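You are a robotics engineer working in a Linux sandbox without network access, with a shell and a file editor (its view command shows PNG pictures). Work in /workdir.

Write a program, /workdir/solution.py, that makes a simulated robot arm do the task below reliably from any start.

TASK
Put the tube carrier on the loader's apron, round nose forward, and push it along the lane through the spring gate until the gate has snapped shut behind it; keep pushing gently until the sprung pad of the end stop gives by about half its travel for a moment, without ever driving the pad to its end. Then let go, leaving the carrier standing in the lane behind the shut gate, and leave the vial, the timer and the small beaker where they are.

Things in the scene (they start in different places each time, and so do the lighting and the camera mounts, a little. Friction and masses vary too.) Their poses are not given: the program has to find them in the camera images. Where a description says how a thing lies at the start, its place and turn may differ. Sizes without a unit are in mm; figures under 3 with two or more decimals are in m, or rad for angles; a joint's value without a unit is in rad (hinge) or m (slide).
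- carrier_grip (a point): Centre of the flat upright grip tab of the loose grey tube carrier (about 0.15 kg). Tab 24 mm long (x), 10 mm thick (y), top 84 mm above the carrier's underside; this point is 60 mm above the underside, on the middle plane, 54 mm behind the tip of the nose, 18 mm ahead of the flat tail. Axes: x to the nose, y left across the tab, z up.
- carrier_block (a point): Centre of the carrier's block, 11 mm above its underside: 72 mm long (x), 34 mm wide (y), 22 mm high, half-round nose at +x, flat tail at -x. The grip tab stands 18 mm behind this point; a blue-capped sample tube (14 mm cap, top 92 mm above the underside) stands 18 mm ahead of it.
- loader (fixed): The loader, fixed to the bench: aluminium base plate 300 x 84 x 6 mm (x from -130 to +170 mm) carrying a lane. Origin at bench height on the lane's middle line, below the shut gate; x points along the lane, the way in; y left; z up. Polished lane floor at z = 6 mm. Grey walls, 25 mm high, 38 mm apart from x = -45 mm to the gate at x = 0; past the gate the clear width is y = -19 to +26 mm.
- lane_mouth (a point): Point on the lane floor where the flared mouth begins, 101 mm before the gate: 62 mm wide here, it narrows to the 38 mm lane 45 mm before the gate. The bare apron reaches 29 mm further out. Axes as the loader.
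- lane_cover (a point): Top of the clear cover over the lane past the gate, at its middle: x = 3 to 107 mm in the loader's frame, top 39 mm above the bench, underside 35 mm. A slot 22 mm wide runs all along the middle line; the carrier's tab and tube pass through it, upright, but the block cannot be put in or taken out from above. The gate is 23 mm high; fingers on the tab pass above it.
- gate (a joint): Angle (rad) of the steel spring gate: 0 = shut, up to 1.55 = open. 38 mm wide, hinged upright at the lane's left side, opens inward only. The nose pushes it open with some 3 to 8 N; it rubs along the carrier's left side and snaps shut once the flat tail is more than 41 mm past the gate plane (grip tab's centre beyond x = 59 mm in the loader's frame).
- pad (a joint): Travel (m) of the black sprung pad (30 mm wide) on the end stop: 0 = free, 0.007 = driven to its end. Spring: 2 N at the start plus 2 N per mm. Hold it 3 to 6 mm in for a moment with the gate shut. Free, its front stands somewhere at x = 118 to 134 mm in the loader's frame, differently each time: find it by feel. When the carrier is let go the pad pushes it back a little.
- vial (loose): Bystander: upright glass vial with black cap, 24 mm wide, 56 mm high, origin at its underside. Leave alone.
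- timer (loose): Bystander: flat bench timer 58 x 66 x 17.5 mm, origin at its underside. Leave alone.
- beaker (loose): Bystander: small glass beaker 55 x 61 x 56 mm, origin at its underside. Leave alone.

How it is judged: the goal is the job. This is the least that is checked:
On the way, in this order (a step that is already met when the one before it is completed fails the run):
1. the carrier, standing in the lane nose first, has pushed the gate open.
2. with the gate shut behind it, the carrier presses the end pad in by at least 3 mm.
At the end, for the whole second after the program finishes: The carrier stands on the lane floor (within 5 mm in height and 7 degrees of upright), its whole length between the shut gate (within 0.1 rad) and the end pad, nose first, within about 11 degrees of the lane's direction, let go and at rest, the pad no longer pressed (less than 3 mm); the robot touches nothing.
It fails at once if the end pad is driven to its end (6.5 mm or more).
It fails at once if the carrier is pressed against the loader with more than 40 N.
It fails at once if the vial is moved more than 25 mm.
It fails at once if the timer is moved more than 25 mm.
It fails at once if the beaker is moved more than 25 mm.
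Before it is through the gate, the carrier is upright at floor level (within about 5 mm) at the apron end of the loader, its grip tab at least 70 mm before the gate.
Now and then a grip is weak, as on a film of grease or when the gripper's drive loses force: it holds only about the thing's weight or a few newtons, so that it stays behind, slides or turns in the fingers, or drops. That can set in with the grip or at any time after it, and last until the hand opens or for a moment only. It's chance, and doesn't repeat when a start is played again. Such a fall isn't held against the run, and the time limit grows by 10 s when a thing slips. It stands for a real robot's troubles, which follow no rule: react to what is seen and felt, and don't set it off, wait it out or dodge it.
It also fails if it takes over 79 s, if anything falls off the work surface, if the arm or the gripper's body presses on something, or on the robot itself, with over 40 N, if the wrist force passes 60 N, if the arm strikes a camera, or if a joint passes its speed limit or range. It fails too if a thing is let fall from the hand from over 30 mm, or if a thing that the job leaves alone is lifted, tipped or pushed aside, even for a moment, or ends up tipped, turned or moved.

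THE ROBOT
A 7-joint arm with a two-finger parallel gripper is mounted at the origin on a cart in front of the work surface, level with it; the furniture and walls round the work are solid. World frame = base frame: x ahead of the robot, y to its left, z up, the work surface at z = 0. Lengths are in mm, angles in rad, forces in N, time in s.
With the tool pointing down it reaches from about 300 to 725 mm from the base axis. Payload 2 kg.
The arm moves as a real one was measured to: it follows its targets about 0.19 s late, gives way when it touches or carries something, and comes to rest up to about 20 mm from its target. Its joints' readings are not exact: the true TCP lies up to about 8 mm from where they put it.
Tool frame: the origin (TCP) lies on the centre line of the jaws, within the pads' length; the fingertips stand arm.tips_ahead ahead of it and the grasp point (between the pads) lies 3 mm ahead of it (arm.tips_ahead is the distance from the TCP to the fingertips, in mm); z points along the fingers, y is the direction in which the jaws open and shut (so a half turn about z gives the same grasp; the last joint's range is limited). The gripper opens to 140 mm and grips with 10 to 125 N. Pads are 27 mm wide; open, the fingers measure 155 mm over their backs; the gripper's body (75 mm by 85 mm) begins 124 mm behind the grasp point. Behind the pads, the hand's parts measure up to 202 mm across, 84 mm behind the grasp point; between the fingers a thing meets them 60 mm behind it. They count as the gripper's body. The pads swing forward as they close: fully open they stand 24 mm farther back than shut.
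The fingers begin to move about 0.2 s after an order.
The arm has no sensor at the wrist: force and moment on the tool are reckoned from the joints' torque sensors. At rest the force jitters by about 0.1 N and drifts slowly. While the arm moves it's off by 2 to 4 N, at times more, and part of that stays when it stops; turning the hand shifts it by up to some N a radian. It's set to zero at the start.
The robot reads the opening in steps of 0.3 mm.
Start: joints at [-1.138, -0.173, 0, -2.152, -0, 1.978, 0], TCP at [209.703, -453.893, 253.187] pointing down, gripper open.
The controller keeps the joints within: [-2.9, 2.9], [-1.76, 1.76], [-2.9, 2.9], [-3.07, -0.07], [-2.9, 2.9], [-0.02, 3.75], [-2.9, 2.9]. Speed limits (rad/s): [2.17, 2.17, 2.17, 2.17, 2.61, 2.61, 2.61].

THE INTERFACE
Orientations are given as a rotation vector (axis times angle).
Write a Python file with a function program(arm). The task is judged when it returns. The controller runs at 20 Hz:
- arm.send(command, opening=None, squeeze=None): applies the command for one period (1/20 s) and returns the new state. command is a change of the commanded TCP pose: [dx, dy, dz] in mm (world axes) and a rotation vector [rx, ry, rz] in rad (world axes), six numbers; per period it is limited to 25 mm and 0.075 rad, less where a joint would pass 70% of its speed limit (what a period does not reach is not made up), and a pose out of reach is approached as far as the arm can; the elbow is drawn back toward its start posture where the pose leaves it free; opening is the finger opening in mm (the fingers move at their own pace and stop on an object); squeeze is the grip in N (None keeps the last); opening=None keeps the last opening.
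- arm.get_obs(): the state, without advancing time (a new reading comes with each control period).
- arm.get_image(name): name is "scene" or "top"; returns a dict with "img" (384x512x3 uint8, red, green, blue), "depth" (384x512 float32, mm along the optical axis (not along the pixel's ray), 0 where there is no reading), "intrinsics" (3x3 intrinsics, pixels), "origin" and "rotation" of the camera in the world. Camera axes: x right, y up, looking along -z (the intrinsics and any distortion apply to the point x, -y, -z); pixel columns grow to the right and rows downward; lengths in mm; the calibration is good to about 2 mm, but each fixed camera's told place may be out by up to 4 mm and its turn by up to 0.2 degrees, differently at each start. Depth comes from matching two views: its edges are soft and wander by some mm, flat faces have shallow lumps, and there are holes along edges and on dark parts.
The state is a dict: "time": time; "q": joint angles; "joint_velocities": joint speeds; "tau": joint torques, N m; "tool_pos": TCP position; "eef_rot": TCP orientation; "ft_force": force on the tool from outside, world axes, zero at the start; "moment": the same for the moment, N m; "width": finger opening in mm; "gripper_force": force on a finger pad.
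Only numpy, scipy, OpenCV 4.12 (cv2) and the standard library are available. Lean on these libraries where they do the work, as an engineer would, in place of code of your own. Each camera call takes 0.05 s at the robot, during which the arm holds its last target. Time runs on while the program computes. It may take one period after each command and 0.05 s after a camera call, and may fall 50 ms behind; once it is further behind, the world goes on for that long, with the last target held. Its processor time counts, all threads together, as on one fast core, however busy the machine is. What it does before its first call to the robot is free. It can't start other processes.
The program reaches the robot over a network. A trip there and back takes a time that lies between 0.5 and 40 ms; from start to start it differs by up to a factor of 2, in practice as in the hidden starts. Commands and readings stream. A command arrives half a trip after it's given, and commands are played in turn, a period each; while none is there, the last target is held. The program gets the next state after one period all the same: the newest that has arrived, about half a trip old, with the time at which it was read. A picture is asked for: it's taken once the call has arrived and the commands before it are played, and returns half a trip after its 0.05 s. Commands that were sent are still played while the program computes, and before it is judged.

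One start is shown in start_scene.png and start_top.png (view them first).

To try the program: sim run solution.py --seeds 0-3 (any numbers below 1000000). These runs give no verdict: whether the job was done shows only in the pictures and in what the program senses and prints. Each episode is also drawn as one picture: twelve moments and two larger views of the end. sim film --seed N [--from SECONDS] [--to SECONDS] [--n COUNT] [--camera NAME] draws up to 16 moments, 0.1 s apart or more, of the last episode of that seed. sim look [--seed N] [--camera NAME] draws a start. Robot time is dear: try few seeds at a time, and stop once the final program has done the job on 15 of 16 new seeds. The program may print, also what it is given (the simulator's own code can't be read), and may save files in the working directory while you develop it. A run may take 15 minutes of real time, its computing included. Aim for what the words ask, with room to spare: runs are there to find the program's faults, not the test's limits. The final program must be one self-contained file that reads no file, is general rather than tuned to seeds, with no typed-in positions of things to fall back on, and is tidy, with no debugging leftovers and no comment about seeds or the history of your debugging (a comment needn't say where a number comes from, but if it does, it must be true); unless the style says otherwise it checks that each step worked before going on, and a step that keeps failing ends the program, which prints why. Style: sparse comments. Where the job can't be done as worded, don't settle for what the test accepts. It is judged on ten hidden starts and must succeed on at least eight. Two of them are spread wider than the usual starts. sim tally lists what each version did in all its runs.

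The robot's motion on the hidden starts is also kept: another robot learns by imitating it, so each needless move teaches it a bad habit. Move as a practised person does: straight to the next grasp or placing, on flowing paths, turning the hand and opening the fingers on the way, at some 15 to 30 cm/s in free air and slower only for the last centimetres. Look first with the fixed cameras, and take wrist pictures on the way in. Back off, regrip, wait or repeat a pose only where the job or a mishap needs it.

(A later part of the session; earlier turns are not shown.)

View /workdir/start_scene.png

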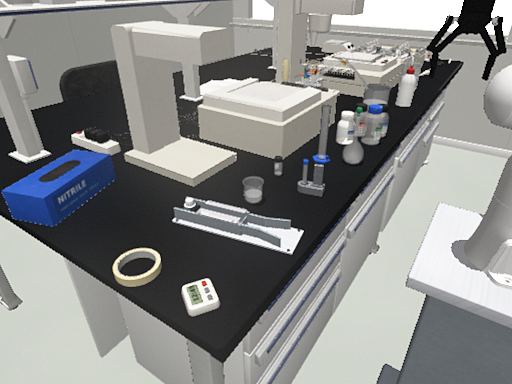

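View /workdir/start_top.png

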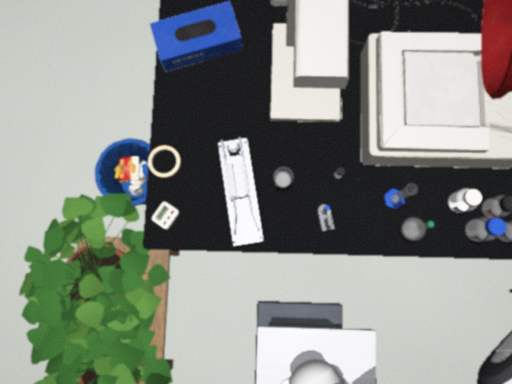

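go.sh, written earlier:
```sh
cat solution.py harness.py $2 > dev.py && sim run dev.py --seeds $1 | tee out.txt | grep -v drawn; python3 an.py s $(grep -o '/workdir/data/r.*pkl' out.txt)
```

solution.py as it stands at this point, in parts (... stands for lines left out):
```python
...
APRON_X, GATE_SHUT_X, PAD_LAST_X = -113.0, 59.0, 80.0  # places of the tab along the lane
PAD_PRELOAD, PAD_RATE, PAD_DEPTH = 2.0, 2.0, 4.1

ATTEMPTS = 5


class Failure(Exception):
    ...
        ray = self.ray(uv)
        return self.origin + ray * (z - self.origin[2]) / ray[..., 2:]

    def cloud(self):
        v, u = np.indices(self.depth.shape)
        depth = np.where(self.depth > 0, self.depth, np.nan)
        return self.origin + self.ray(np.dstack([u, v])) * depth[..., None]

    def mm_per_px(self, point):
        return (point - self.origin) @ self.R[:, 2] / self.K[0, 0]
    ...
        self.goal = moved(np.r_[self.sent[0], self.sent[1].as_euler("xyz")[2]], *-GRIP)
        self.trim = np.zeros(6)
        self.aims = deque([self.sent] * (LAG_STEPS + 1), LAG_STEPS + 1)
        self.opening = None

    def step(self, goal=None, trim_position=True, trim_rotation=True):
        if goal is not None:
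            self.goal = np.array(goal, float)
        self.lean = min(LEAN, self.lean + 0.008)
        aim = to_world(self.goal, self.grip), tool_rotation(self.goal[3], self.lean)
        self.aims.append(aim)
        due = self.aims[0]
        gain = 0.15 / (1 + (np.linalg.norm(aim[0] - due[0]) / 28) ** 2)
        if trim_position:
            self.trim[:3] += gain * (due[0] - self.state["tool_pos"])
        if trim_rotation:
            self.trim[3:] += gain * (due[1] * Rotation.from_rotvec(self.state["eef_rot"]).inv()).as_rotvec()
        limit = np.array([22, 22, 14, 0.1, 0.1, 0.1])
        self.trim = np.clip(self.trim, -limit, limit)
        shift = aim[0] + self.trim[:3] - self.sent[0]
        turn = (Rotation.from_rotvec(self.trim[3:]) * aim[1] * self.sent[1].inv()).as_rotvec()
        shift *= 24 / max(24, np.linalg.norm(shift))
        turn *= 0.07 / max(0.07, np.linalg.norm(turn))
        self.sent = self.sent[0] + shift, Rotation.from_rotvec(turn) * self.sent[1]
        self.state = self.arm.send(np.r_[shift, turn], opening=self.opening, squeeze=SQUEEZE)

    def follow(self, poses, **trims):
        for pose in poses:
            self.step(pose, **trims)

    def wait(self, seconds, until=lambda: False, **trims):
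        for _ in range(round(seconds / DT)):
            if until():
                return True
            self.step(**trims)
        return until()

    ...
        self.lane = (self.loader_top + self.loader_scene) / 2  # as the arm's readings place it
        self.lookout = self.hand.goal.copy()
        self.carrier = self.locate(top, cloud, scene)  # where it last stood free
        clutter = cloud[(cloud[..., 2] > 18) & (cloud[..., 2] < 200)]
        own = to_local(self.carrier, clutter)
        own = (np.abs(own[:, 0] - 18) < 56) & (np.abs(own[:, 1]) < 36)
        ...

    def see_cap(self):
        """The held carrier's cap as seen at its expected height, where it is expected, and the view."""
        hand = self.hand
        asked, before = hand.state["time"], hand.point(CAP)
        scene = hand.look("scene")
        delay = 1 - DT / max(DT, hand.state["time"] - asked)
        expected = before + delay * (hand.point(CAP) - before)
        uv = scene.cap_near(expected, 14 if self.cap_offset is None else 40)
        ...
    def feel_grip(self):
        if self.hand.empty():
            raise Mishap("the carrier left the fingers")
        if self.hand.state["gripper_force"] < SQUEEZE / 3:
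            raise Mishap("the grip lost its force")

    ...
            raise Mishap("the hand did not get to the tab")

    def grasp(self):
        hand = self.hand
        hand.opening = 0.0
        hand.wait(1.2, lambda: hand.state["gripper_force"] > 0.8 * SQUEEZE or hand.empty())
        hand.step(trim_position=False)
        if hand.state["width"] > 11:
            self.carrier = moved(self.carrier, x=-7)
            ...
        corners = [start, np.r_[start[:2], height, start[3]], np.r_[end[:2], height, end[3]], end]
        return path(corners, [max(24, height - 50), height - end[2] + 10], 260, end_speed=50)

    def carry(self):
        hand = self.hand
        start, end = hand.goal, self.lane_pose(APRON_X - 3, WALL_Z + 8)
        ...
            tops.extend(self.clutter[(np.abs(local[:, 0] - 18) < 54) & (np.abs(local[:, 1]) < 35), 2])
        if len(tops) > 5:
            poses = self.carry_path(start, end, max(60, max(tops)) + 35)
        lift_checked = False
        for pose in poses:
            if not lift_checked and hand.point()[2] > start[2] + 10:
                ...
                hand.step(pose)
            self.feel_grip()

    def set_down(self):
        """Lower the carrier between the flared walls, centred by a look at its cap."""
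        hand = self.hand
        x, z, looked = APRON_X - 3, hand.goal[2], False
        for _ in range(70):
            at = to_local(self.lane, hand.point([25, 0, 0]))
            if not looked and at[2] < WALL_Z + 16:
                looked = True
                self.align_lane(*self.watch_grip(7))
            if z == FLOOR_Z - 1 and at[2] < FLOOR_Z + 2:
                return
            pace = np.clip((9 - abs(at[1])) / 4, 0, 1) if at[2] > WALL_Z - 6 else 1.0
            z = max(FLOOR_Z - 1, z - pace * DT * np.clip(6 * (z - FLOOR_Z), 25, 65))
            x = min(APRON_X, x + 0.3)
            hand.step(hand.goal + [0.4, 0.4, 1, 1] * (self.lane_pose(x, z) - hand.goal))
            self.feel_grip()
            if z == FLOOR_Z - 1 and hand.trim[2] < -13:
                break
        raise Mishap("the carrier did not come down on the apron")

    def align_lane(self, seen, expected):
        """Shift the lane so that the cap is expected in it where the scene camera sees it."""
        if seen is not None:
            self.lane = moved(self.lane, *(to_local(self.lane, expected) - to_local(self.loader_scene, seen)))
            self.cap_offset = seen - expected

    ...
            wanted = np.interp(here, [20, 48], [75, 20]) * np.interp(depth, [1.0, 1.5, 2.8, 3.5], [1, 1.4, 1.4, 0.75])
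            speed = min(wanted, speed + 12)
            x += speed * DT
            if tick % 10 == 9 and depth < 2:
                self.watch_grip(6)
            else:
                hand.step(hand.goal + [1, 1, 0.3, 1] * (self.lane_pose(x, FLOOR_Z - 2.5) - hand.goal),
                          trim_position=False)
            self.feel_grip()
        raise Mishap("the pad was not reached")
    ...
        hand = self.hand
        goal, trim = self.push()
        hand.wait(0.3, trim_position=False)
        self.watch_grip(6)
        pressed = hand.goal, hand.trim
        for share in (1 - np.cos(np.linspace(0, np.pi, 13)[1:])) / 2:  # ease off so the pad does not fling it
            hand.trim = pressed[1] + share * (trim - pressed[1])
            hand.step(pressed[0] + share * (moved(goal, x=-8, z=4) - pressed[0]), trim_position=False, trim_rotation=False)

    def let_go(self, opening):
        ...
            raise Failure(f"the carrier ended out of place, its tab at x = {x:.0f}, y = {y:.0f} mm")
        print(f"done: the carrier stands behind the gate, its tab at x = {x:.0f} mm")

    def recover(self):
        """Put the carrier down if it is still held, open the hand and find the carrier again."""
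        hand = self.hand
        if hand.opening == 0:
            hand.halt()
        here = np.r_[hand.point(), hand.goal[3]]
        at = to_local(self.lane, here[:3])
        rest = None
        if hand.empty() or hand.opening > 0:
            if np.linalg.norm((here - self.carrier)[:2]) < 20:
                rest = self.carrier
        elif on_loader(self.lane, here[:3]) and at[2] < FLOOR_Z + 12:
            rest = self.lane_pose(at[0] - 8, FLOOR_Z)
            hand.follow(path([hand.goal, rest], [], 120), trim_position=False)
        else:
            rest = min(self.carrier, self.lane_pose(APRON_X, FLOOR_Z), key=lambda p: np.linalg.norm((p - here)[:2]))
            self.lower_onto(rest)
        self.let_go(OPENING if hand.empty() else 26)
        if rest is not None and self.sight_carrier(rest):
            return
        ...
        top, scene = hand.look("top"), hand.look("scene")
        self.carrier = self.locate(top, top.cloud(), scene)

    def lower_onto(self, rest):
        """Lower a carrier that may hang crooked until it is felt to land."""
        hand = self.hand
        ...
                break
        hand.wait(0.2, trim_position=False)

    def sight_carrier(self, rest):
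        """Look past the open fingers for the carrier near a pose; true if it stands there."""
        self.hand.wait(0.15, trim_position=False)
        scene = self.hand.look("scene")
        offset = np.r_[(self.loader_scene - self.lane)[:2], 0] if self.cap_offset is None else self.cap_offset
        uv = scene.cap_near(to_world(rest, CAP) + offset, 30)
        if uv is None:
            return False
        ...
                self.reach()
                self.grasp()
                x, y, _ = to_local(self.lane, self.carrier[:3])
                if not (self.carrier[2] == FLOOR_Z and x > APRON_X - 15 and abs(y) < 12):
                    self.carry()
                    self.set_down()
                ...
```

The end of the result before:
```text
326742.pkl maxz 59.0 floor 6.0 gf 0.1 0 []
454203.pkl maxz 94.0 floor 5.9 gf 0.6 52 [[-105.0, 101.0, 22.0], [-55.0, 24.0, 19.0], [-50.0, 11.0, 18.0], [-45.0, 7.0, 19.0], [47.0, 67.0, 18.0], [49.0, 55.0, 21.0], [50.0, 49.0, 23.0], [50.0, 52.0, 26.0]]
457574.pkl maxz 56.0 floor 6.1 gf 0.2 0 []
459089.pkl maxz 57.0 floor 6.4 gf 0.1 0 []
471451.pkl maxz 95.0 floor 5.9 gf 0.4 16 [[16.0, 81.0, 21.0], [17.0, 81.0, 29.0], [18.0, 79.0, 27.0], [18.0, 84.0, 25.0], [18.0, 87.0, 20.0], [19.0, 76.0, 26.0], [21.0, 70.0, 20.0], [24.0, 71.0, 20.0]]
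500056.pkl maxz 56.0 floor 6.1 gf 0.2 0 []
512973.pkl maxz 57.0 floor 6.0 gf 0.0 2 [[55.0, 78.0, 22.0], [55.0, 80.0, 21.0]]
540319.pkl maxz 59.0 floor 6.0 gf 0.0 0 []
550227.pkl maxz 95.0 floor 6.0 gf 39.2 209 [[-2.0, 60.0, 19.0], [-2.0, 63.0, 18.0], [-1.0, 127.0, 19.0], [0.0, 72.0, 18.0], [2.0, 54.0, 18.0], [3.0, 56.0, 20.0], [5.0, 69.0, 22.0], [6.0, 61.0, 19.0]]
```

```bash
cd /workdir; cat > chk2.py <<'E'
from solution import *
import pickle,glob
T=[]
for f in sorted(glob.glob('data/r*.pkl')):
    D=pickle.load(open(f,'rb'));top=View(D['I'][0]['im']);z=np.nan_to_num(top.cloud()[...,2])
    im=top.rgb[...,::-1].copy();im[z>18]=im[z>18]//2+np.uint8([127,0,0]);im[z>30]=im[z>30]//2+np.uint8([0,0,127])
    T.append(cv2.resize(im[120:260,200:410],None,fx=3,fy=3,interpolation=cv2.INTER_NEAREST))
    if '550227' in f:print([(round(l['time'],2),round(l['gripper_force']),round(l['width'],1)) for l in D['L'] if 4.2<l['time']<4.7 or 10.1<l['time']<10.5])
cv2.imwrite('a.png',np.vstack([np.hstack(T[i:i+3]) for i in(0,3,6)]))
E
python3 chk2.py
```

View /workdir/a.png

```text
[(4.21, 79, 7.4), (4.26, 79, 7.4), (4.31, 79, 7.4), (4.36, 78, 7.4), (4.41, 42, 8.6), (4.51, 81, 7.1), (4.56, 81, 7.1), (4.61, 81, 7.1), (4.66, 81, 7.1), (10.12, 78, 7.4), (10.17, 78, 7.4), (10.22, 78, 7.4), (10.27, 74, 7.7), (10.32, 42, 8.6), (10.37, 84, 7.4), (10.42, 82, 7.4)]
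```

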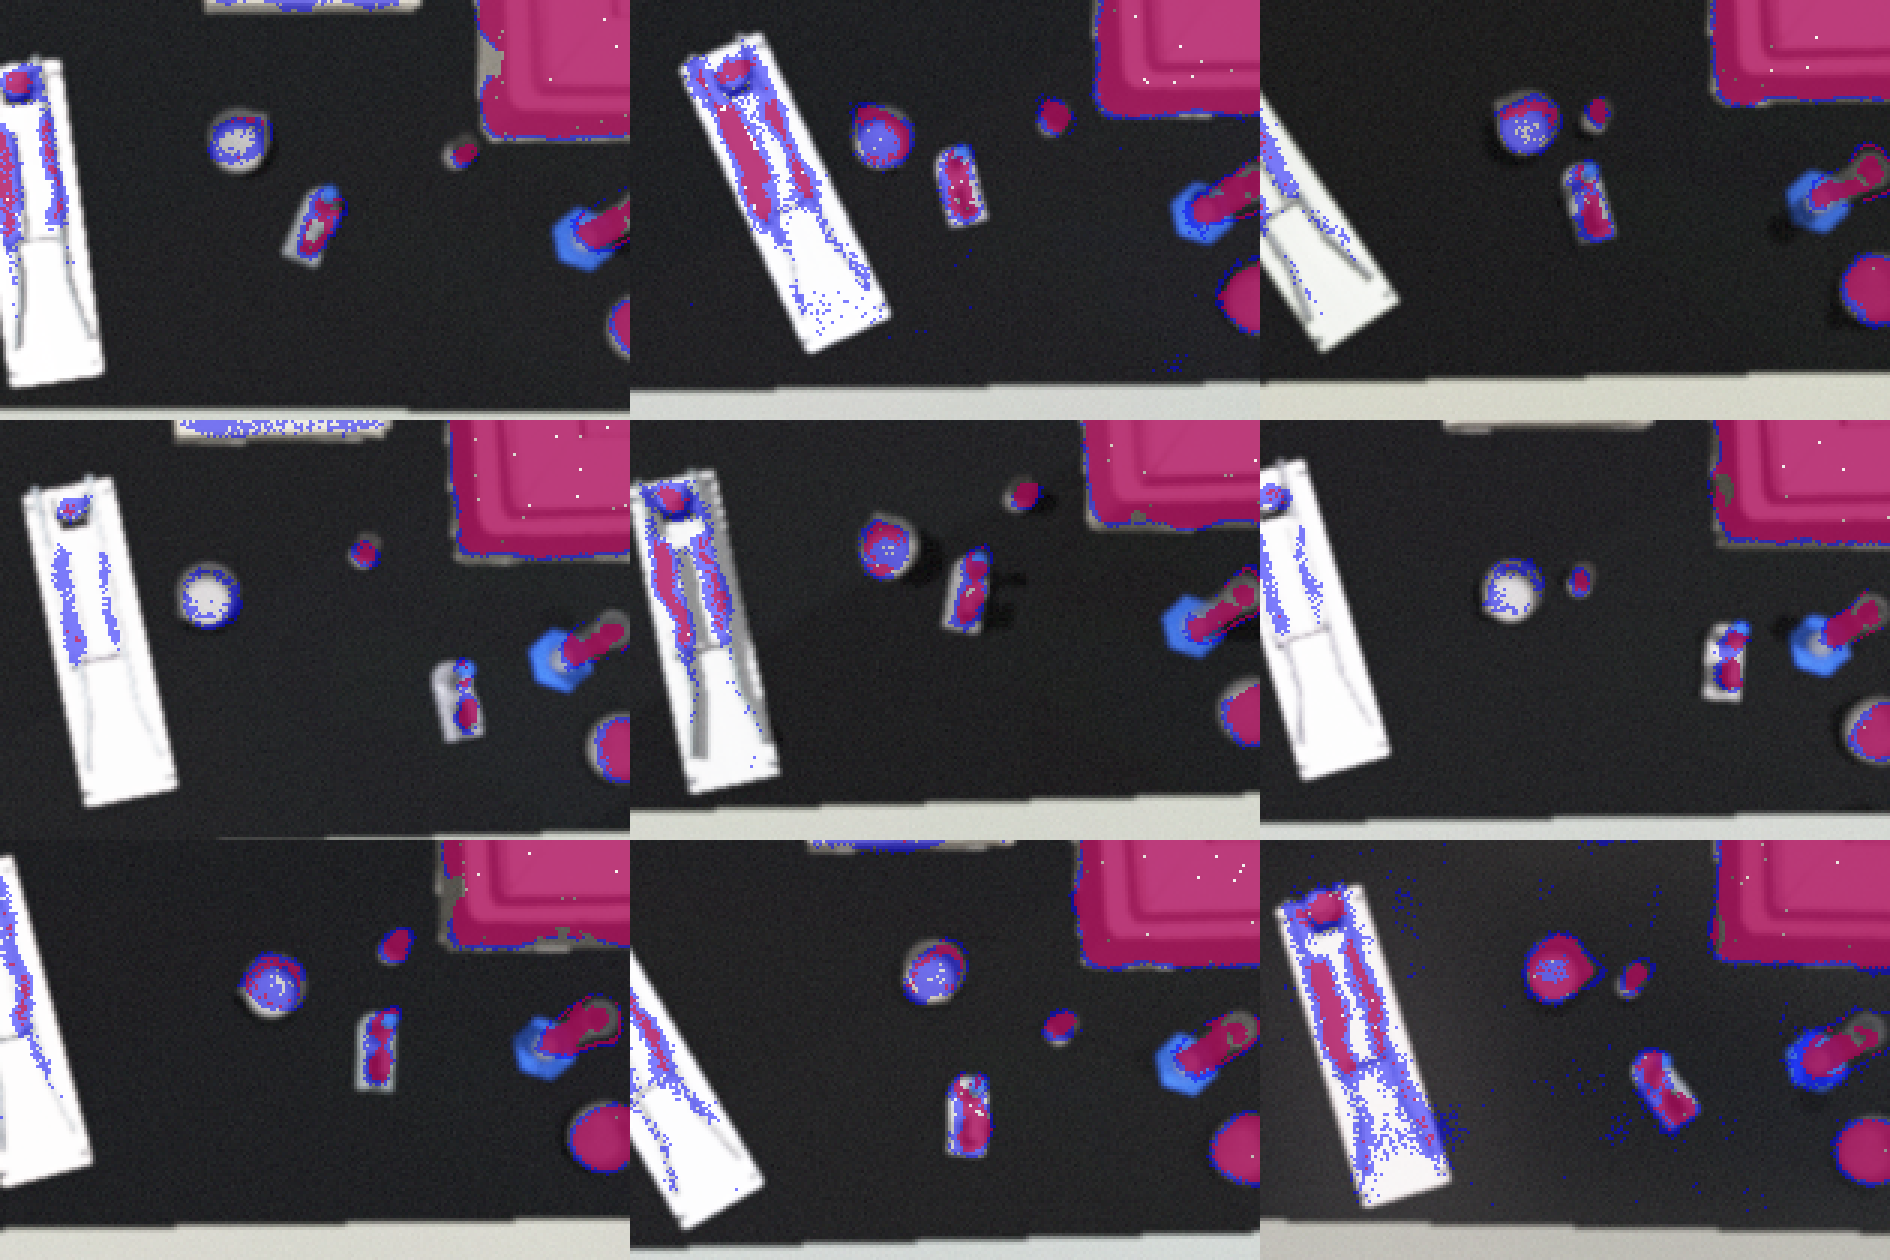

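```bash
cd /workdir; python3 - <<'E'
s=open('solution.py').read()
def R(a,b):
    global s
    assert s.count(a)==1,a
    s=s.replace(a,b)
def between(a,b,new):
    global s
    i=s.index(a);j=s.index(b,i);s=s[:i]+new+s[j:]
R('''    def cloud(self):
''','''    def cloud(self):
        """World point of every pixel, with the depth's bias at bench level taken out."""
''')
R('''        return self.origin + self.ray(np.dstack([u, v])) * depth[..., None]
''','''        cloud = self.origin + self.ray(np.dstack([u, v])) * depth[..., None]
        cloud[..., 2] -= np.median(cloud[np.abs(cloud[..., 2]) < 30, 2])
        return cloud
''')
R('''        self.opening = None

    def step(self, goal=None, trim_position=True, trim_rotation=True):
''','''        self.opening = None
        self.weak_steps = 0

    def step(self, goal=None, trim=TRIM_ALL):
''')
R("ATTEMPTS = 5\n","""# Which of the hand's offsets are trimmed: not those along which it leans on something.
TRIM_ALL = np.ones(6)
TRIM_LEVEL = np.array([1, 1, 0, 1, 1, 1])
TRIM_TURN = np.array([0, 0, 0, 1, 1, 1])
TRIM_NONE = np.zeros(6)

ATTEMPTS = 6
""")
between("        if trim_position:\n","        limit =","""        error = np.r_[due[0] - self.state["tool_pos"],
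                      (due[1] * Rotation.from_rotvec(self.state["eef_rot"]).inv()).as_rotvec()]
""")
R("np.clip(self.trim, -limit, limit)","np.clip(self.trim + gain * trim * error, -limit, limit)")
R("squeeze=SQUEEZE)\n","""squeeze=SQUEEZE)
        self.weak_steps = self.weak_steps + 1 if self.state["gripper_force"] < SQUEEZE / 3 else 0
""")
R("poses, **trims):","poses, trim=TRIM_ALL):");R("self.step(pose, **trims)","self.step(pose, trim)")
R("False, **trims):","False, trim=TRIM_ALL):");R("self.step(**trims)","self.step(trim=trim)")
s=s.replace("trim_position=False, trim_rotation=False","TRIM_NONE").replace("trim_position=False","trim=TRIM_TURN")
R('''self.hand.state["gripper_force"] < SQUEEZE / 3:''','''self.hand.weak_steps > 2:''')
R("hand.wait(1.2, lambda","hand.wait(0.9, lambda")
between("        tops = []\n","        lift_checked = False","""        tops = np.concatenate([self.clutter_under(pose) for pose in poses[::2]])
        if len(tops) > 8:
            poses = self.carry_path(start, end, max(60, tops.max()) + 28)
""")
R('''    def carry(self):''','''    def clutter_under(self, pose):
        """Heights of what stands under or close beside the carrier at a pose."""
        local = to_local(pose, self.clutter)
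        return self.clutter[(np.abs(local[:, 0] - 18) < 54) & (np.abs(local[:, 1]) < 35), 2]

    def carry(self):''')
R("(cloud[..., 2] > 18)","(cloud[..., 2] > 17)")
between("    def set_down(self):","    def align_lane",'''    def set_down(self):
        """Lower the carrier between the flared walls, centred by a look at its cap, until it lands."""
        hand = self.hand
        x, z, looked = APRON_X - 3, hand.goal[2], False
        heights = deque(maxlen=3)
        for _ in range(70):
            _, y, height = to_local(self.lane, hand.point([25, 0, 0]))
            heights.append(height)
            if not looked and height < WALL_Z + 16:
                looked = True
                self.align_lane()
            if len(heights) == 3 and heights[0] - height < 1.0 and z < min(height - 5, FLOOR_Z):
                break
            pace = np.clip((9 - abs(y)) / 4, 0, 1) if height > WALL_Z - 6 else 1.0
            z -= pace * DT * np.clip(6 * (z - FLOOR_Z), 30, 65)
            x = min(APRON_X, x + 0.3)
            hand.step(hand.goal + [0.4, 0.4, 1, 1] * (self.lane_pose(x, z) - hand.goal),
                      TRIM_ALL if z > FLOOR_Z + 8 else TRIM_LEVEL)
            self.feel_grip()
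        if height > FLOOR_Z + 3:
            raise Mishap(f"the carrier landed {height - FLOOR_Z:.0f} mm early")
        hand.grip[2] += height - FLOOR_Z

''')
between("    def align_lane","        if seen is not None:\n            self.lane",'''    def align_lane(self):
        """Shift the lane so that the cap is expected in it where the scene camera sees it."""
        seen, expected = self.watch_grip(7)
''')
R('''            if tick % 10 == 9 and depth < 2:
                self.watch_grip(6)''','''            if tick == 4 and here < APRON_X + 20:
                self.align_lane()
            elif tick % 10 == 4 and depth < 2:
                self.watch_grip(5.5)''')
R("        self.watch_grip(6)\n","        self.watch_grip(5.5)\n")
R('''hand.step(hand.goal + [1, 1, 0.3, 1] * (self.lane_pose(x, FLOOR_Z - 2.5) - hand.goal),
                          trim=TRIM_TURN)''','''hand.step(hand.goal + [1, 1, 0.5, 1] * (self.lane_pose(x, FLOOR_Z - 2.5) - hand.goal), TRIM_TURN)''')
R('''        hand = self.hand
        goal, trim = self.push()''','''        hand = self.hand
        if self.along_lane() > GATE_SHUT_X - 4:  # the touch is only felt with a run-up
            hand.follow(path([hand.goal, moved(hand.goal, x=-22)], [], 80), TRIM_TURN)
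        goal, trim = self.push()''')
between("    def recover(self):","        self.let_go(OPENING",'''    def recover(self):
        """Put the carrier down if it is still held, open the hand and find the carrier again."""
        hand = self.hand
        held = hand.opening == 0 and not hand.empty()
        hand.halt()
        here = hand.goal
        x, _, z = to_local(self.lane, here[:3])
        if on_loader(self.lane, here[:3]) and z < FLOOR_Z + 12:
            rest = self.lane_pose(-64 if -56 < x < -15 else x - 6 * (x > 0), FLOOR_Z)  # a half-open gate pushes back
            hand.follow(path([here, rest], [], 120), TRIM_TURN)
        elif held:
            rest = self.resting_place(here)
            self.lower_onto(rest)
        else:
            rest = self.carrier if np.linalg.norm((here - self.carrier)[:2]) < 20 else None
''')
between("    def lower_onto","    def sight_carrier",'''    def resting_place(self, pose):
        outline = to_world(pose, [[x, y, 0] for x in (-18, 54) for y in (-17, 17)])
        if not on_loader(self.lane, outline, 10).any() and len(self.clutter_under(pose)) < 4:
            return np.r_[pose[:2], 0, pose[3]]
        return min(self.carrier, self.lane_pose(APRON_X, FLOOR_Z), key=lambda p: np.linalg.norm((p - pose)[:2]))

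    def lower_onto(self, rest):
        """Lower a carrier that may hang low or crooked until it is felt to land."""
        hand = self.hand
        if hand.goal[2] < rest[2] + 2:
            return
        hand.follow(path([hand.goal, np.r_[rest[:2], hand.goal[2], rest[3]]], [], 200))
        hand.wait(0.2)
        lifts = [hand.state["ft_force"][2]]
        for pose in path([hand.goal, moved(rest, z=-3)], [], 50):
            hand.step(pose, TRIM_LEVEL)
            lifts.append(hand.state["ft_force"][2])
            if hand.empty() or np.mean(lifts[-2:]) > np.median(lifts) + 7:
                hand.halt()
                break
        hand.wait(0.2, trim=TRIM_TURN)

''')
R("if not (self.carrier[2] == FLOOR_Z and x > APRON_X - 15 and abs(y) < 12):","if not (self.carrier[2] > FLOOR_Z / 2 and x > APRON_X - 18 and abs(y) < 14):")
R("offset, 30)","offset, 35)")
open('solution.py','w').write(s)
E
cat > fault.py <<'E'

import os
def _pick():
    for i in range(100):
        try:os.close(os.open('/workdir/data/lock%d'%i,os.O_CREAT|os.O_EXCL));return i
        except FileExistsError:pass
MODES=eval(open('/workdir/modes.txt').read());MODE=MODES[_pick()%len(MODES)];print('FAULT',MODE)
def FAULT(s,names,job,opening):
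    ph,cond,op,mask,dur=MODE;h=job.hand
    x,y,z=to_local(job.lane,h.point())
    if s.t0 is None and ph in names and eval(cond):s.t0=h.state['time'];s.on=True;print('fault at',round(s.t0,2),np.round([x,y,z]))
    if s.t0 is not None and s.on and (opening>0 or h.state['time']>s.t0+dur):s.on=False
    on=s.t0 is not None and s.on
    s.mask=on and mask
    return op if on else opening
E
cat > modes.txt <<'E'
[('carry','True',10.2,True,9),('carry','y>-200',14,False,.15),('push','x>-90',9.9,True,9),('push','x>50',9.9,True,9)]
E
rm -f data/lock*; sh go.sh 20-23 fault.py
```

```text
seed 20: ran (9.94 s, 0.42 s of it while the program computed)
  peaks (forces smoothed over 0.04 s; joint_speed as a share of its limit): {'wrist_N': 4.98, 'joint_speed': 0.31}
  printed:
    FAULT ('carry', 'y>-200', 14, False, 0.15)
    fault at 4.77 [-141. -191.   57.]
    5.1 s: the grip lost its force
    stopped: no upright carrier is in sight
    /workdir/data/r1799218818249.pkl
seed 21: ran (24.27 s, 0.2 s of it while the program computed)
  peaks (forces smoothed over 0.04 s; joint_speed as a share of its limit): {'wrist_N': 15.35, 'joint_speed': 0.37}
  printed:
    FAULT ('push', 'x>-90', 9.9, True, 9)
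    fault at 7.92 [-90.  -0.   8.]
    9.0 s: the carrier shifted 10 mm in the fingers
    done: the carrier stands behind the gate, its tab at x = 79 mm
    /workdir/data/r1799218866564.pkl
seed 22: ran (17.52 s, 0.35 s of it while the program computed)
  peaks (forces smoothed over 0.04 s; joint_speed as a share of its limit): {'wrist_N': 14.16, 'joint_speed': 0.31}
  printed:
    FAULT ('carry', 'True', 10.2, True, 9)
    fault at 4.06 [-146. -169.    0.]
    4.6 s: the carrier shifted 11 mm in the fingers
    done: the carrier stands behind the gate, its tab at x = 71 mm
    /workdir/data/r1799218859786.pkl
seed 23: ran (20.12 s, 0.16 s of it while the program computed)
  peaks (forces smoothed over 0.04 s; joint_speed as a share of its limit): {'wrist_N': 11.84, 'joint_speed': 0.28}
  printed:
    FAULT ('push', 'x>50', 9.9, True, 9)
    fault at 9.23 [52. -2.  7.]
    11.4 s: the carrier shifted 7 mm in the fingers
    done: the carrier stands behind the gate, its tab at x = 75 mm
    /workdir/data/r1799218868939.pkl
4 run
/workdir/data/r1799218818249.pkl lane [505.9 169.5] 22 corr [0. 0.] carrier [ 447.1 -118.9] -5
   reach@0.5 grasp@3.4 carry@3.8 recover@5.2 end 8.5
   minz -1.3 grasp err [ 3.  -0.6 -0. ] width 7.3999999999999995 enter [] lag 0.052
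   drift gr:2.7 ca:0.2
/workdir/data/r1799218866564.pkl lane [532.2 226.8] 11 corr [-5.4  1.9] carrier [441.6 214.9] 11
   reach@0.4 grasp@3.4 carry@3.8 set_down@5.9 press.push@7.3 recover@9.1 reach@12.8 grasp@15.6 press.push@16.1 press@20.8 withdraw@21.7 end 22.9
   touch 78.5  depth_pos 4.77  depth_force 5.00 (free base, n=8)  own load 9.7 rise 0.58 tilt [-0.2  0.9 -0. ] org [83.1 -2.7  8.6]
   minz 0.3 grasp err [ 1.7 -0.3 -1. ] width 7.3999999999999995 enter [array([-106.9,    0.2,   32.4])] lag 0.053
   drift gr:1.7 ca:1.9 se:2.5 pr:0.5 pr:0.2 pr:0.7 pr:10.5 gr:4.1 pr:0.2 pr:0.3 pr:0.6 pr:0.7 pr:1.7 pr:2.3 pr:2.5 pr:2.7 pr:2.7 pr:2.9
/workdir/data/r1799218859786.pkl lane [553.6 182.3] 25 corr [-3.3 -5.1] carrier [496.  -22.5] -18
   reach@0.5 grasp@3.7 carry@4.1 recover@4.6 reach@6.0 grasp@6.4 carry@6.8 set_down@8.4 press.push@9.4 press@14.0 withdraw@15.0 end 16.2
   touch 74.0  depth_pos 4.95  depth_force 4.60 (free base, n=6)  own load 8.9 rise 0.39 tilt [0.  0.9 0. ] org [78.7 -1.9  8.4]
   minz -0.6 grasp err [ 2.  -2.1 -0.4] width 7.103999999999999 enter [array([-121.4,    2. ,   32.4])] lag 0.054
   drift gr:3.2 ca:10.8 gr:2.7 ca:0.4 se:3.4 pr:0.7 pr:1.2 pr:1.0 pr:1.4 pr:1.8 pr:2.2 pr:2.8 pr:2.8 pr:3.3
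/workdir/data/r1799218868939.pkl lane [516.6 193.4] 11 corr [-0.9  0.3] carrier [585.9 213.1] 11
   reach@0.3 grasp@3.6 carry@4.1 set_down@5.7 press.push@6.7 recover@11.4 reach@12.2 grasp@12.8 press@13.3 press.push@13.7 press@16.6 withdraw@17.6 end 18.8
   touch 76.3  depth_pos 4.47  depth_force 4.34 (free base, n=27)  own load 10.2 rise 0.53 tilt [-0.1  0.9 -0. ] org [80.6 -0.9  7.8]
   minz -0.2 grasp err [ 0.8 -0.4 -0.5] width 7.103999999999999 enter [array([-122.3,   -4.6,   31. ])] lag 0.053
   drift gr:1.4 ca:1.6 se:0.4 pr:1.0 pr:0.1 pr:1.3 pr:1.7 pr:1.3 pr:1.6 pr:1.7 pr:2.1 pr:4.3 pr:7.1 gr:1.6 pr:0.5 pr:0.4 pr:0.2 pr:0.2 pr:0.6 pr:1.1
```

View /workdir/a.png

```bash
cd /workdir; grep drawn out.txt; python3 an.py l data/r1799218866564.pkl > o.txt; sed -n '46,108p' o.txt; cp $(grep 'seed 20 drawn' out.txt | awk '{print $NF}') b.png
```

View /workdir/b.png

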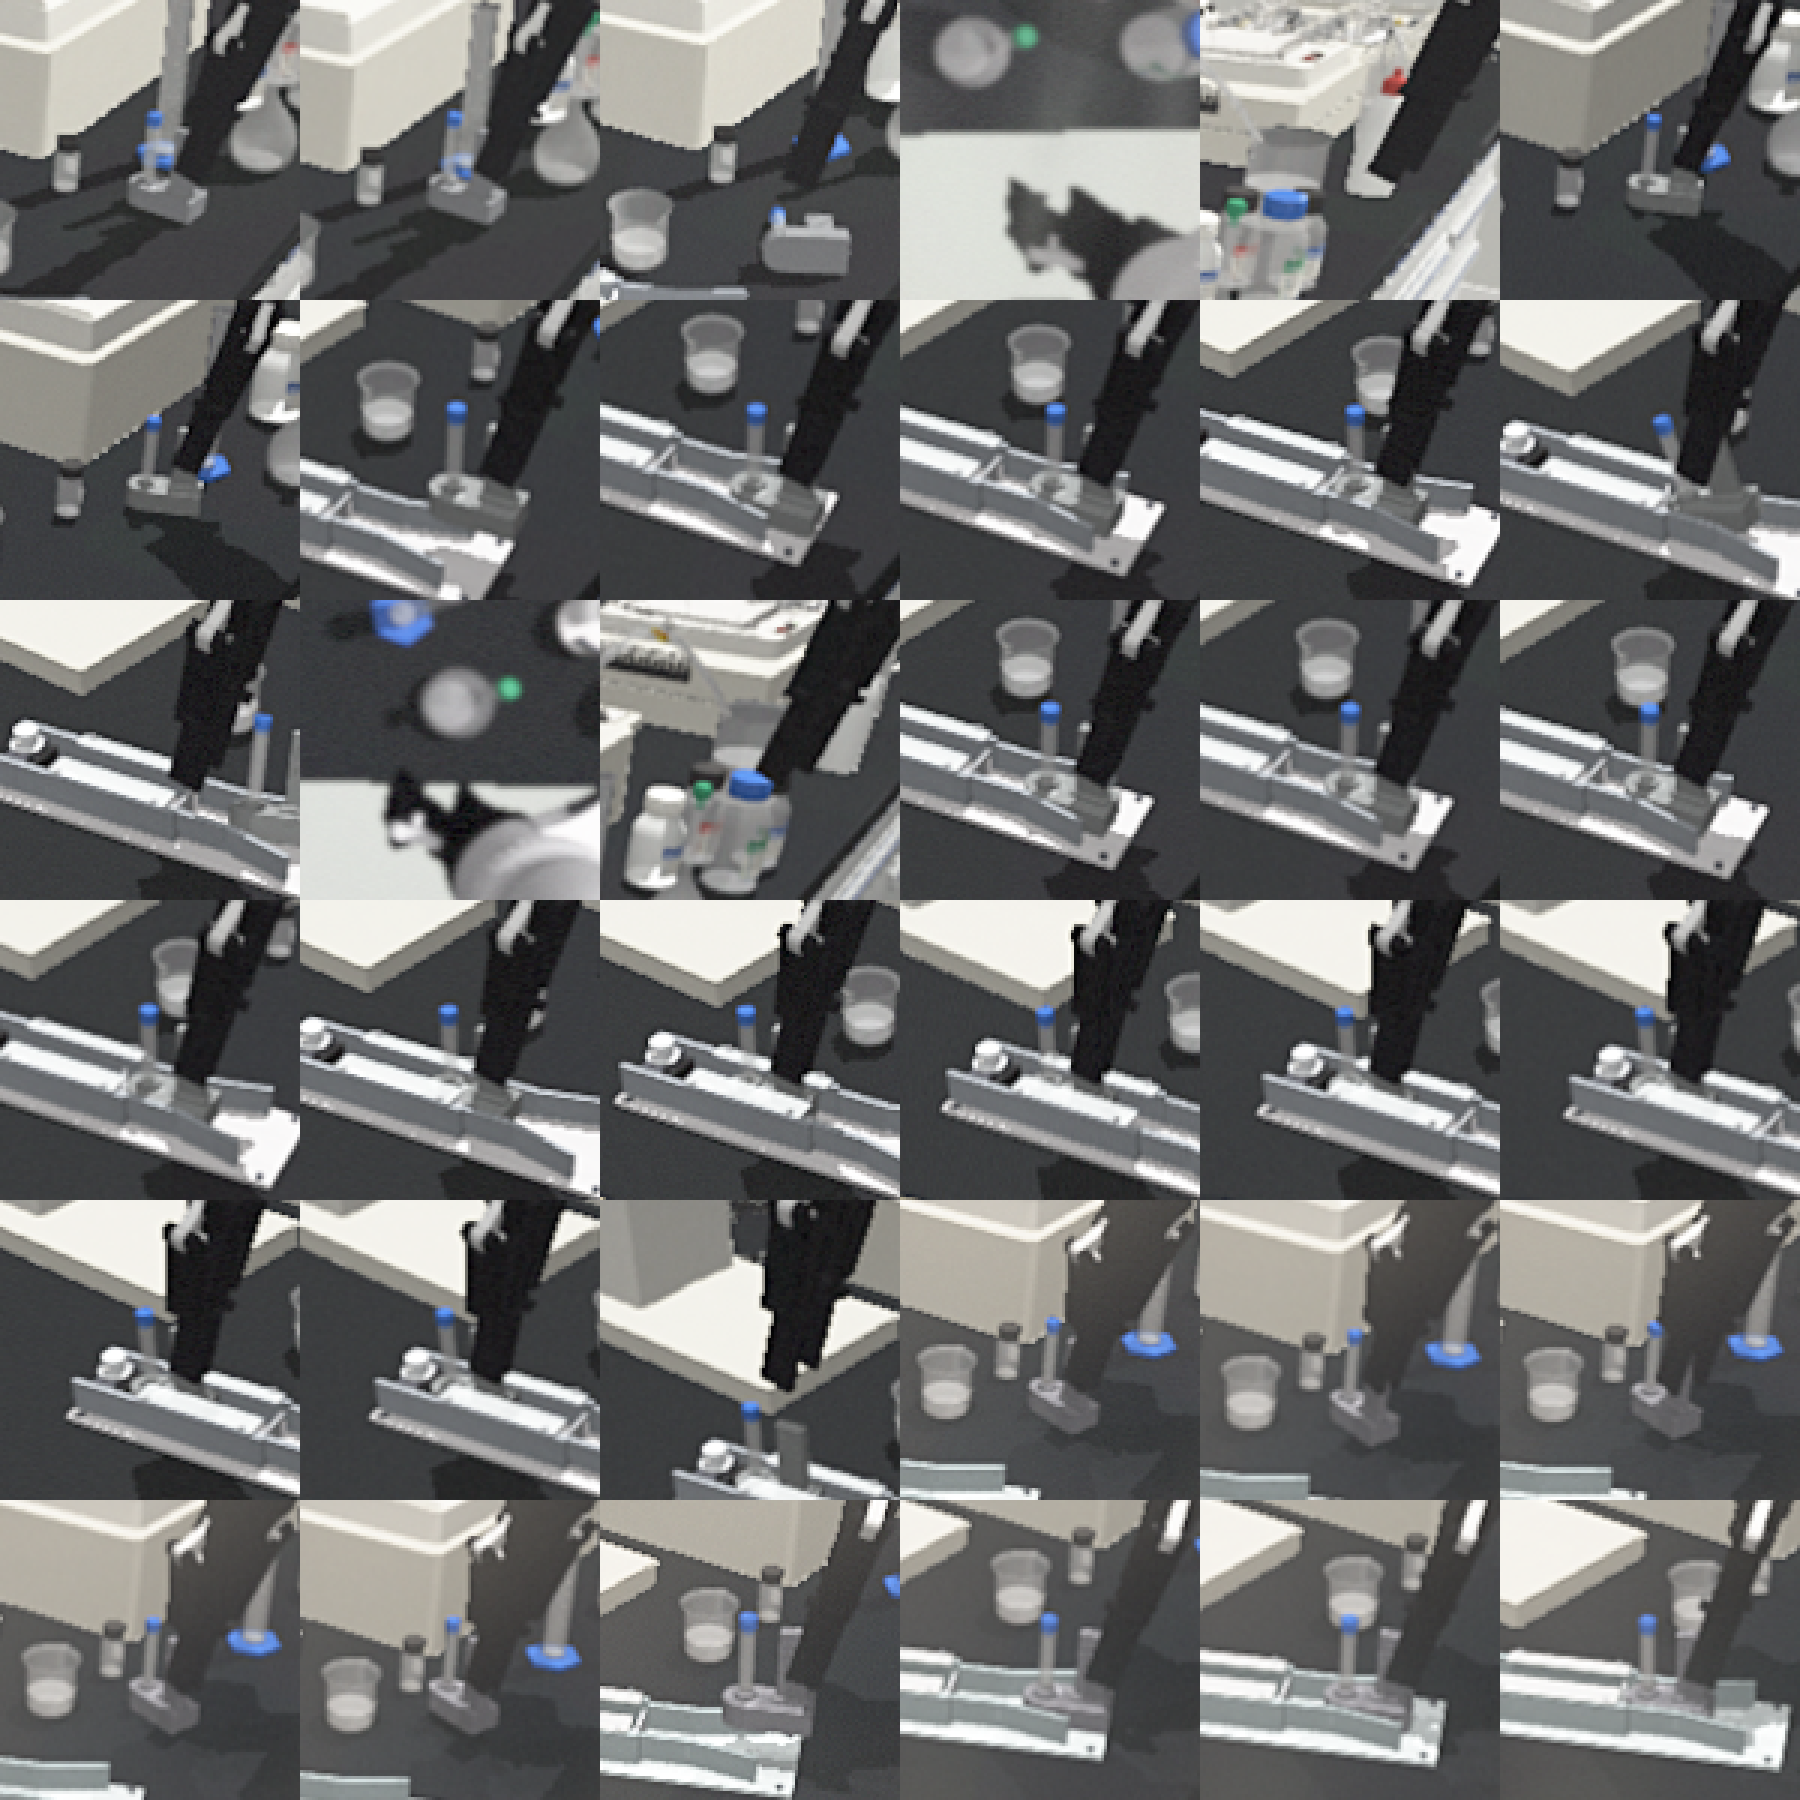

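```text
seed 20 drawn, picture: /workdir/pics/film_21_20.png
seed 21 drawn, picture: /workdir/pics/film_21_21.png
seed 22 drawn, picture: /workdir/pics/film_21_22.png
seed 23 drawn, picture: /workdir/pics/film_21_23.png
carry      4.87 [-103.2 -239.1   54.6] -103.9 [-7.3 46.4  2.4] [1.4 0.3 4.7] [ 1.8  1.6 -1.6] [0.8 0.1 9.7] 7.4 79
carry      4.97 [-106.1 -209.3   54.3] -106.7 [-4.4 42.3  2.7] [1.1 0.  4.8] [ 1.4  1.7 -1.9] [1.1 0.6 8.9] 7.4 79
carry      5.07 [-108.6 -182.2   54.6] -108.9 [-2.  40.8  2.4] [ 0.8 -0.3  5. ] [ 1.9  0.7 -1. ] [1.1 0.9 8. ] 7.4 79
carry      5.17 [-110.4 -156.9   55.3] -110.6 [-0.1 41.3  1.7] [ 0.7 -0.8  5.1] [ 0.8  0.5 -1.2] [1. 1. 7.] 7.4 79
carry      5.27 [-111.9 -132.5   55.8] -112.0 [ 1.4 42.4  1.2] [ 0.7 -1.2  5.1] [ 0.7  4.6 -0.4] [0.8 1.  5.9] 7.4 79
carry      5.37 [-113.2 -108.2   56.2] -113.2 [ 2.6 43.8  0.8] [ 0.7 -1.6  5.2] [ 1.3 -0.4 -2.1] [0.6 1.  4.9] 7.4 79
carry      5.47 [-114.3  -84.    56.5] -114.3 [ 3.7 44.6  0.5] [ 0.8 -1.9  5.2] [ 0.6  2.  -1.8] [0.4 1.  3.8] 7.4 79
carry      5.57 [-116.2  -60.7   55.8] -116.1 [ 5.6 40.8  0.7] [ 0.9 -2.2  5.2] [2.1 2.8 0. ] [0.1 0.9 2.8] 7.4 79
carry      5.67 [-118.7  -39.6   54.9] -118.5 [ 8.1 32.3 -1.9] [ 1.3 -2.4  5.4] [ 0.5  3.8 -3.2] [-0.2  0.8  1.8] 7.4 79
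carry      5.77 [-120.   -23.5   54.8] -119.9 [ 9.4 21.3 -8.1] [ 2.3 -2.3  5.6] [ 1.7  2.  -2.2] [-0.6  0.5  1.1] 7.4 79
carry      5.87 [-119.8  -14.4   54. ] -119.8 [  9.2  12.4 -15. ] [ 4.  -1.6  5.8] [ 0.4  1.8 -1.6] [-0.9  0.1  0.5] 7.4 79
set_down   5.97 [-117.7  -11.    51.2] -117.8 [  7.4   9.1 -12.2] [6.2 0.  5.4] [-0.7  0.6 -1. ] [-1.1 -0.2  0.2] 7.4 79
set_down   6.07 [-116.1   -9.9   46.3] -116.2 [ 6.3  8.  -7.7] [8.1 2.1 3.8] [-0.1  0.4 -1.1] [-1.  -0.3 -0.1] 7.4 79
set_down   6.22 [-114.4   -9.    40. ] -114.4 [ 4.6  8.3 -2.2] [9.7 4.1 2.6] [-0.8  0.3 -1.2] [-0.8 -0.  -0.3] 7.4 79
set_down   6.32 [-112.7   -7.7   37.7] -112.7 [ 3.3  7.6 -0.1] [10.9  5.8  2.5] [-1.8 -0.4 -1.7] [-0.5  0.  -0.3] 7.4 79
set_down   6.42 [-110.9   -5.4   36.7] -110.9 [ 2.   5.3 -1.6] [11.6  7.3  2.7] [-1.  -0.8 -2.5] [-0.3  0.1 -0.3] 7.4 79
set_down   6.52 [-109.    -2.7   36.1] -109.0 [ 0.4  2.7 -7.1] [11.8  8.4  3.1] [-0.4 -0.3 -2.2] [-0.1  0.  -0.2] 7.4 79
set_down   6.62 [-107.4   -0.6   34.1] -107.5 [ -1.1   0.7 -11.6] [11.6  8.8  3.4] [-1.5 -0.3 -2.3] [-0.  -0.1 -0.1] 7.4 79
set_down   6.72 [-106.5    0.9   30.2] -106.5 [ -2.   -0.9 -14.2] [11.3  8.9  3.5] [-1.2  1.1  0.1] [ 0.  -0.1 -0. ] 7.4 79
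set_down   6.82 [-105.8    2.    24.9] -105.8 [ -2.7  -1.9 -14. ] [10.8  8.6  3.5] [-1.   1.1 -0.6] [ 0.1 -0.1  0. ] 7.4 79
set_down   6.92 [-105.4    2.5   18.9] -105.4 [ -3.1  -2.4 -11. ] [10.1  8.1  3.5] [ 0.1  1.  -0.7] [0.1 0.  0. ] 7.4 79
set_down   7.02 [-105.5    2.6   13.4] -105.4 [-3.  -2.5 -8.5] [9.2 7.5 3.5] [ 0.5  1.  -0.5] [0.2 0.2 0. ] 7.4 79
set_down   7.12 [-105.7    2.3    9.3] -105.6 [-2.8 -2.3 -7.4] [8.3 6.9 3.5] [ 2.4 -0.6  0.2] [0.3 0.3 0. ] 7.4 79
set_down   7.22 [-105.2    2.     6.6] -105.2 [-3.3 -1.9 -7.7] [7.5 6.4 3.5] [0.8 0.4 5.5] [0.3 0.2 0. ] 7.4 80
press.push 7.32 [-103.4    1.8    5.8] -103.5 [-4.4 -1.7 -5.3] [7.  6.2 3.5] [1.8 0.4 2.2] [ 0.2 -0.2  0. ] 7.4 79 0.0
press.push 7.42 [-102.8    1.7    5.7] -102.9 [-2.  -1.6 -2.9] [7.  6.2 3.5] [ 3.3 -0.1  0.2] [ 0.1 -0.4 -0. ] 7.4 79 0.0
press.push 7.57 [-102.7    1.4    5.7] -102.8 [ 6.8 -0.5 -2.4] [7.  6.2 3.5] [ 2.6 -0.1  0.1] [ 0.1 -0.4  0. ] 7.4 79 0.0
press.push 7.67 [-101.6    0.7    5.9] -101.7 [13.2  0.2 -2.5] [7.  6.2 3.5] [ 2.1 -0.1 -1.2] [ 0.  -0.5  0.1] 7.4 79 0.0
press.push 7.77 [-96.9   0.3   6.5] -97.0 [16.   0.6 -3.1] [7.  6.2 3.5] [ 2.   0.6 -0.1] [-0.1 -0.7  0.1] 7.4 79 0.0
press.push 7.87 [-89.4   0.5   7.3] -89.6 [16.1  0.4 -3.8] [7.  6.2 3.5] [ 2.7  2.1 -0.4] [-0.  -0.8  0.1] 7.4 79 0.0
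press.push 7.97 [-80.8   1.    7.7] -81.0 [15.  -0.2 -4.2] [7.  6.2 3.5] [ 1.   1.6 -3. ] [ 0.2 -1.   0.1] 7.4 80 0.0
press.push 8.12 [-68.4   1.9   7. ] -68.6 [13.8 -1.1 -3.5] [7.  6.2 3.5] [-1.1  0.8 -1.4] [ 0.5 -0.9  0.1] 8.6 80 0.0
press.push 8.22 [-62.1   1.3   6.2] -62.2 [15.  -0.4 -2.7] [7.  6.2 3.5] [-0.4  1.8 -2. ] [ 0.5 -0.7  0. ] 10.1 80 0.0
press.push 8.32 [-54.8   1.3   6.2] -54.9 [15.2 -0.4 -2.7] [7.  6.2 3.5] [-0.1  0.8 -1. ] [ 0.4 -0.5  0. ] 10.1 80 0.0
press.push 8.43 [-47.4   1.2   6.3] -47.5 [15.3 -0.3 -2.8] [7.  6.2 3.5] [-0.5  0.4 -1.2] [ 0.4 -0.3  0. ] 10.1 80 0.0
press.push 8.57 [-38.6   1.1   7.5] -38.6 [17.7 -0.2 -4. ] [7.  6.2 3.5] [-4.1 -0.7  3.8] [ 0.2  0.  -0. ] 10.1 80 0.0
press.push 8.68 [-33.5   0.9   9. ] -33.4 [20.1 -0.1 -5.5] [7.  6.2 3.5] [-4.1 -0.4  2.5] [ 0.   0.2 -0. ] 10.1 80 0.0
press.push 8.78 [-26.4   0.8  10.6] -26.4 [20.6  0.  -7.1] [7.  6.2 3.5] [-3.5 -0.9  3.8] [-0.1  0.1  0. ] 10.1 80 0.0
press.push 8.88 [-18.4   0.8  11.9] -18.4 [20.   0.1 -8.4] [7.  6.2 3.5] [-3.5  0.1  3.4] [-0.1 -0.  -0. ] 10.1 80 0.0
press.push 8.97 [-10.1   0.8  13. ] -10.1 [19.2  0.1 -9.5] [7.  6.2 3.5] [-3.1  2.   4.6] [ 0.  -0.1 -0.2] 10.1 80 0.0
recover    9.13 [-0.6  0.5 12.8] -0.6 [-5.2  0.2 -1.8] [7.  6.2 3.5] [-2.6  1.3  5.1] [ 0.   0.1 -0.4] 10.1 80
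recover    9.23 [-0.8  0.3 12.6] -0.7 [-5.   0.5 -5.9] [7.  6.2 3.5] [-1.6  0.5  4.1] [-0.   0.3 -0.4] 10.1 80
recover    9.33 [-0.9  0.1 12.6] -0.8 [-4.9  0.8 -6.6] [7.  6.2 3.5] [-2.4  0.5  6.1] [-0.1  0.3 -0.4] 10.1 5
recover    9.43 [-0.9  0.1 12.5] -0.8 [-4.9  0.8 -6.5] [7.  6.2 3.5] [-2.5  0.3  7. ] [-0.1  0.3 -0.4] 10.1 6
recover    9.53 [-1.2  0.3 12.2] -1.1 [-4.6  0.6 -6.2] [7.  6.2 3.5] [1.5 2.5 0.7] [-0.2  0.3 -0.3] 19.8 0
recover    9.63 [-1.9  1.5 11.4] -1.8 [-3.9 -0.6 -5.4] [7.  6.2 3.5] [1.4 1.8 0.6] [-0.2  0.4 -0.2] 26.0 0
recover    9.78 [-2.6  2.3 10.8] -2.5 [-3.2 -1.4 -3.5] [6.4 5.9 2.8] [0.8 3.  0.2] [-0.3  0.4 -0.1] 26.0 0
recover    9.88 [-2.8  2.  10.5] -2.7 [-2.9 -1.2  2.6] [5.3 5.4 1.4] [ 0.8  3.3 -0.2] [-0.4  0.4 -0.1] 26.0 0
recover    9.98 [-2.8  1.6 10.4] -2.8 [-2.9 -0.7 15.2] [4.6 5.  0.4] [ 1.5  3.4 -0.3] [-0.4  0.4 -0.1] 35.8 0
recover    10.08 [-2.1  2.1 12.2] -2.0 [-3.7 -1.2 32.2] [4.1 4.9 0.1] [ 0.7  3.4 -1. ] [-0.1  0.4 -0. ] 40.0 0
recover    10.18 [ 1.2  3.5 20.3] 1.2 [-7.  -2.6 49.3] [3.7 4.8 0.2] [ 0.7  1.7 -1.2] [ 0.3 -0.2  0. ] 40.0 0
recover    10.28 [ 2.9  3.1 36.1] 2.8 [-8.6 -2.2 62. ] [3.3 4.6 0.5] [ 2.   1.7 -3.5] [ 0.4 -0.5  0. ] 40.0 0
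recover    10.38 [ 4.2  1.8 60.8] 4.0 [-9.9 -1.  64.9] [3.  4.6 0.9] [ 1.3  2.3 -0.7] [ 0.2 -0.6 -0. ] 40.0 0
recover    10.48 [ 5.2  0.9 91.7] 5.1 [-12.9  -2.7  55.7] [2.6 4.6 1.3] [ 1.  -0.4 -1. ] [ 0.  -0.9 -0.1] 40.0 0
recover    10.58 [  4.8  -0.1 122.8] 4.6 [-17.   -8.   40.4] [1.9 4.6 1.6] [1.8 2.3 0.9] [-0.1 -1.2 -0.2] 40.0 0
recover    10.68 [  1.6  -3.2 148. ] 1.3 [-20.9 -14.8  26.1] [1.2 4.7 1.8] [1.3 2.7 2.1] [-0.2 -1.4 -0.4] 40.0 0
recover    10.78 [ -4.3 -10.  165.2] -4.6 [-24.9 -21.8  15.5] [0.5 4.8 1.7] [0.5 2.1 2.3] [-0.3 -1.3 -0.9] 40.0 0
recover    10.88 [-11.1 -20.5 176.4] -11.4 [-31.6 -30.2   6.3] [0.  4.9 1.5] [1.2 1.1 1.7] [-0.3 -1.1 -1.5] 40.0 0
recover    10.98 [-20.  -34.7 181.9] -20.2 [-39.1 -38.8   0.7] [-0.4  5.   1.4] [0.6 2.8 2.3] [-0.3 -0.8 -2.4] 40.0 0
recover    11.08 [-32.6 -53.1 182.6] -32.7 [-43.  -43.3   0. ] [-0.8  5.1  1.4] [1.6 1.8 1.3] [-0.3 -0.4 -3.5] 40.0 0
recover    11.18 [-48.2 -74.9 181.5] -48.4 [-43.8 -44.5   1.1] [-1.2  5.2  1.4] [1.3 2.3 0.5] [-0.3 -0.  -4.8] 40.0 0
recover    11.28 [-65.5 -98.1 180.8] -65.7 [-43.1 -44.2   1.8] [-1.6  5.3  1.5] [3.5 1.8 0.2] [-0.1  0.2 -6.3] 40.0 0
recover    11.38 [ -83.4 -120.8  181. ] -83.8 [-41.6 -44.5   1.7] [-2.   5.3  1.5] [ 2.   0.4 -0.1] [ 0.2  0.4 -7.8] 40.0 0
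```

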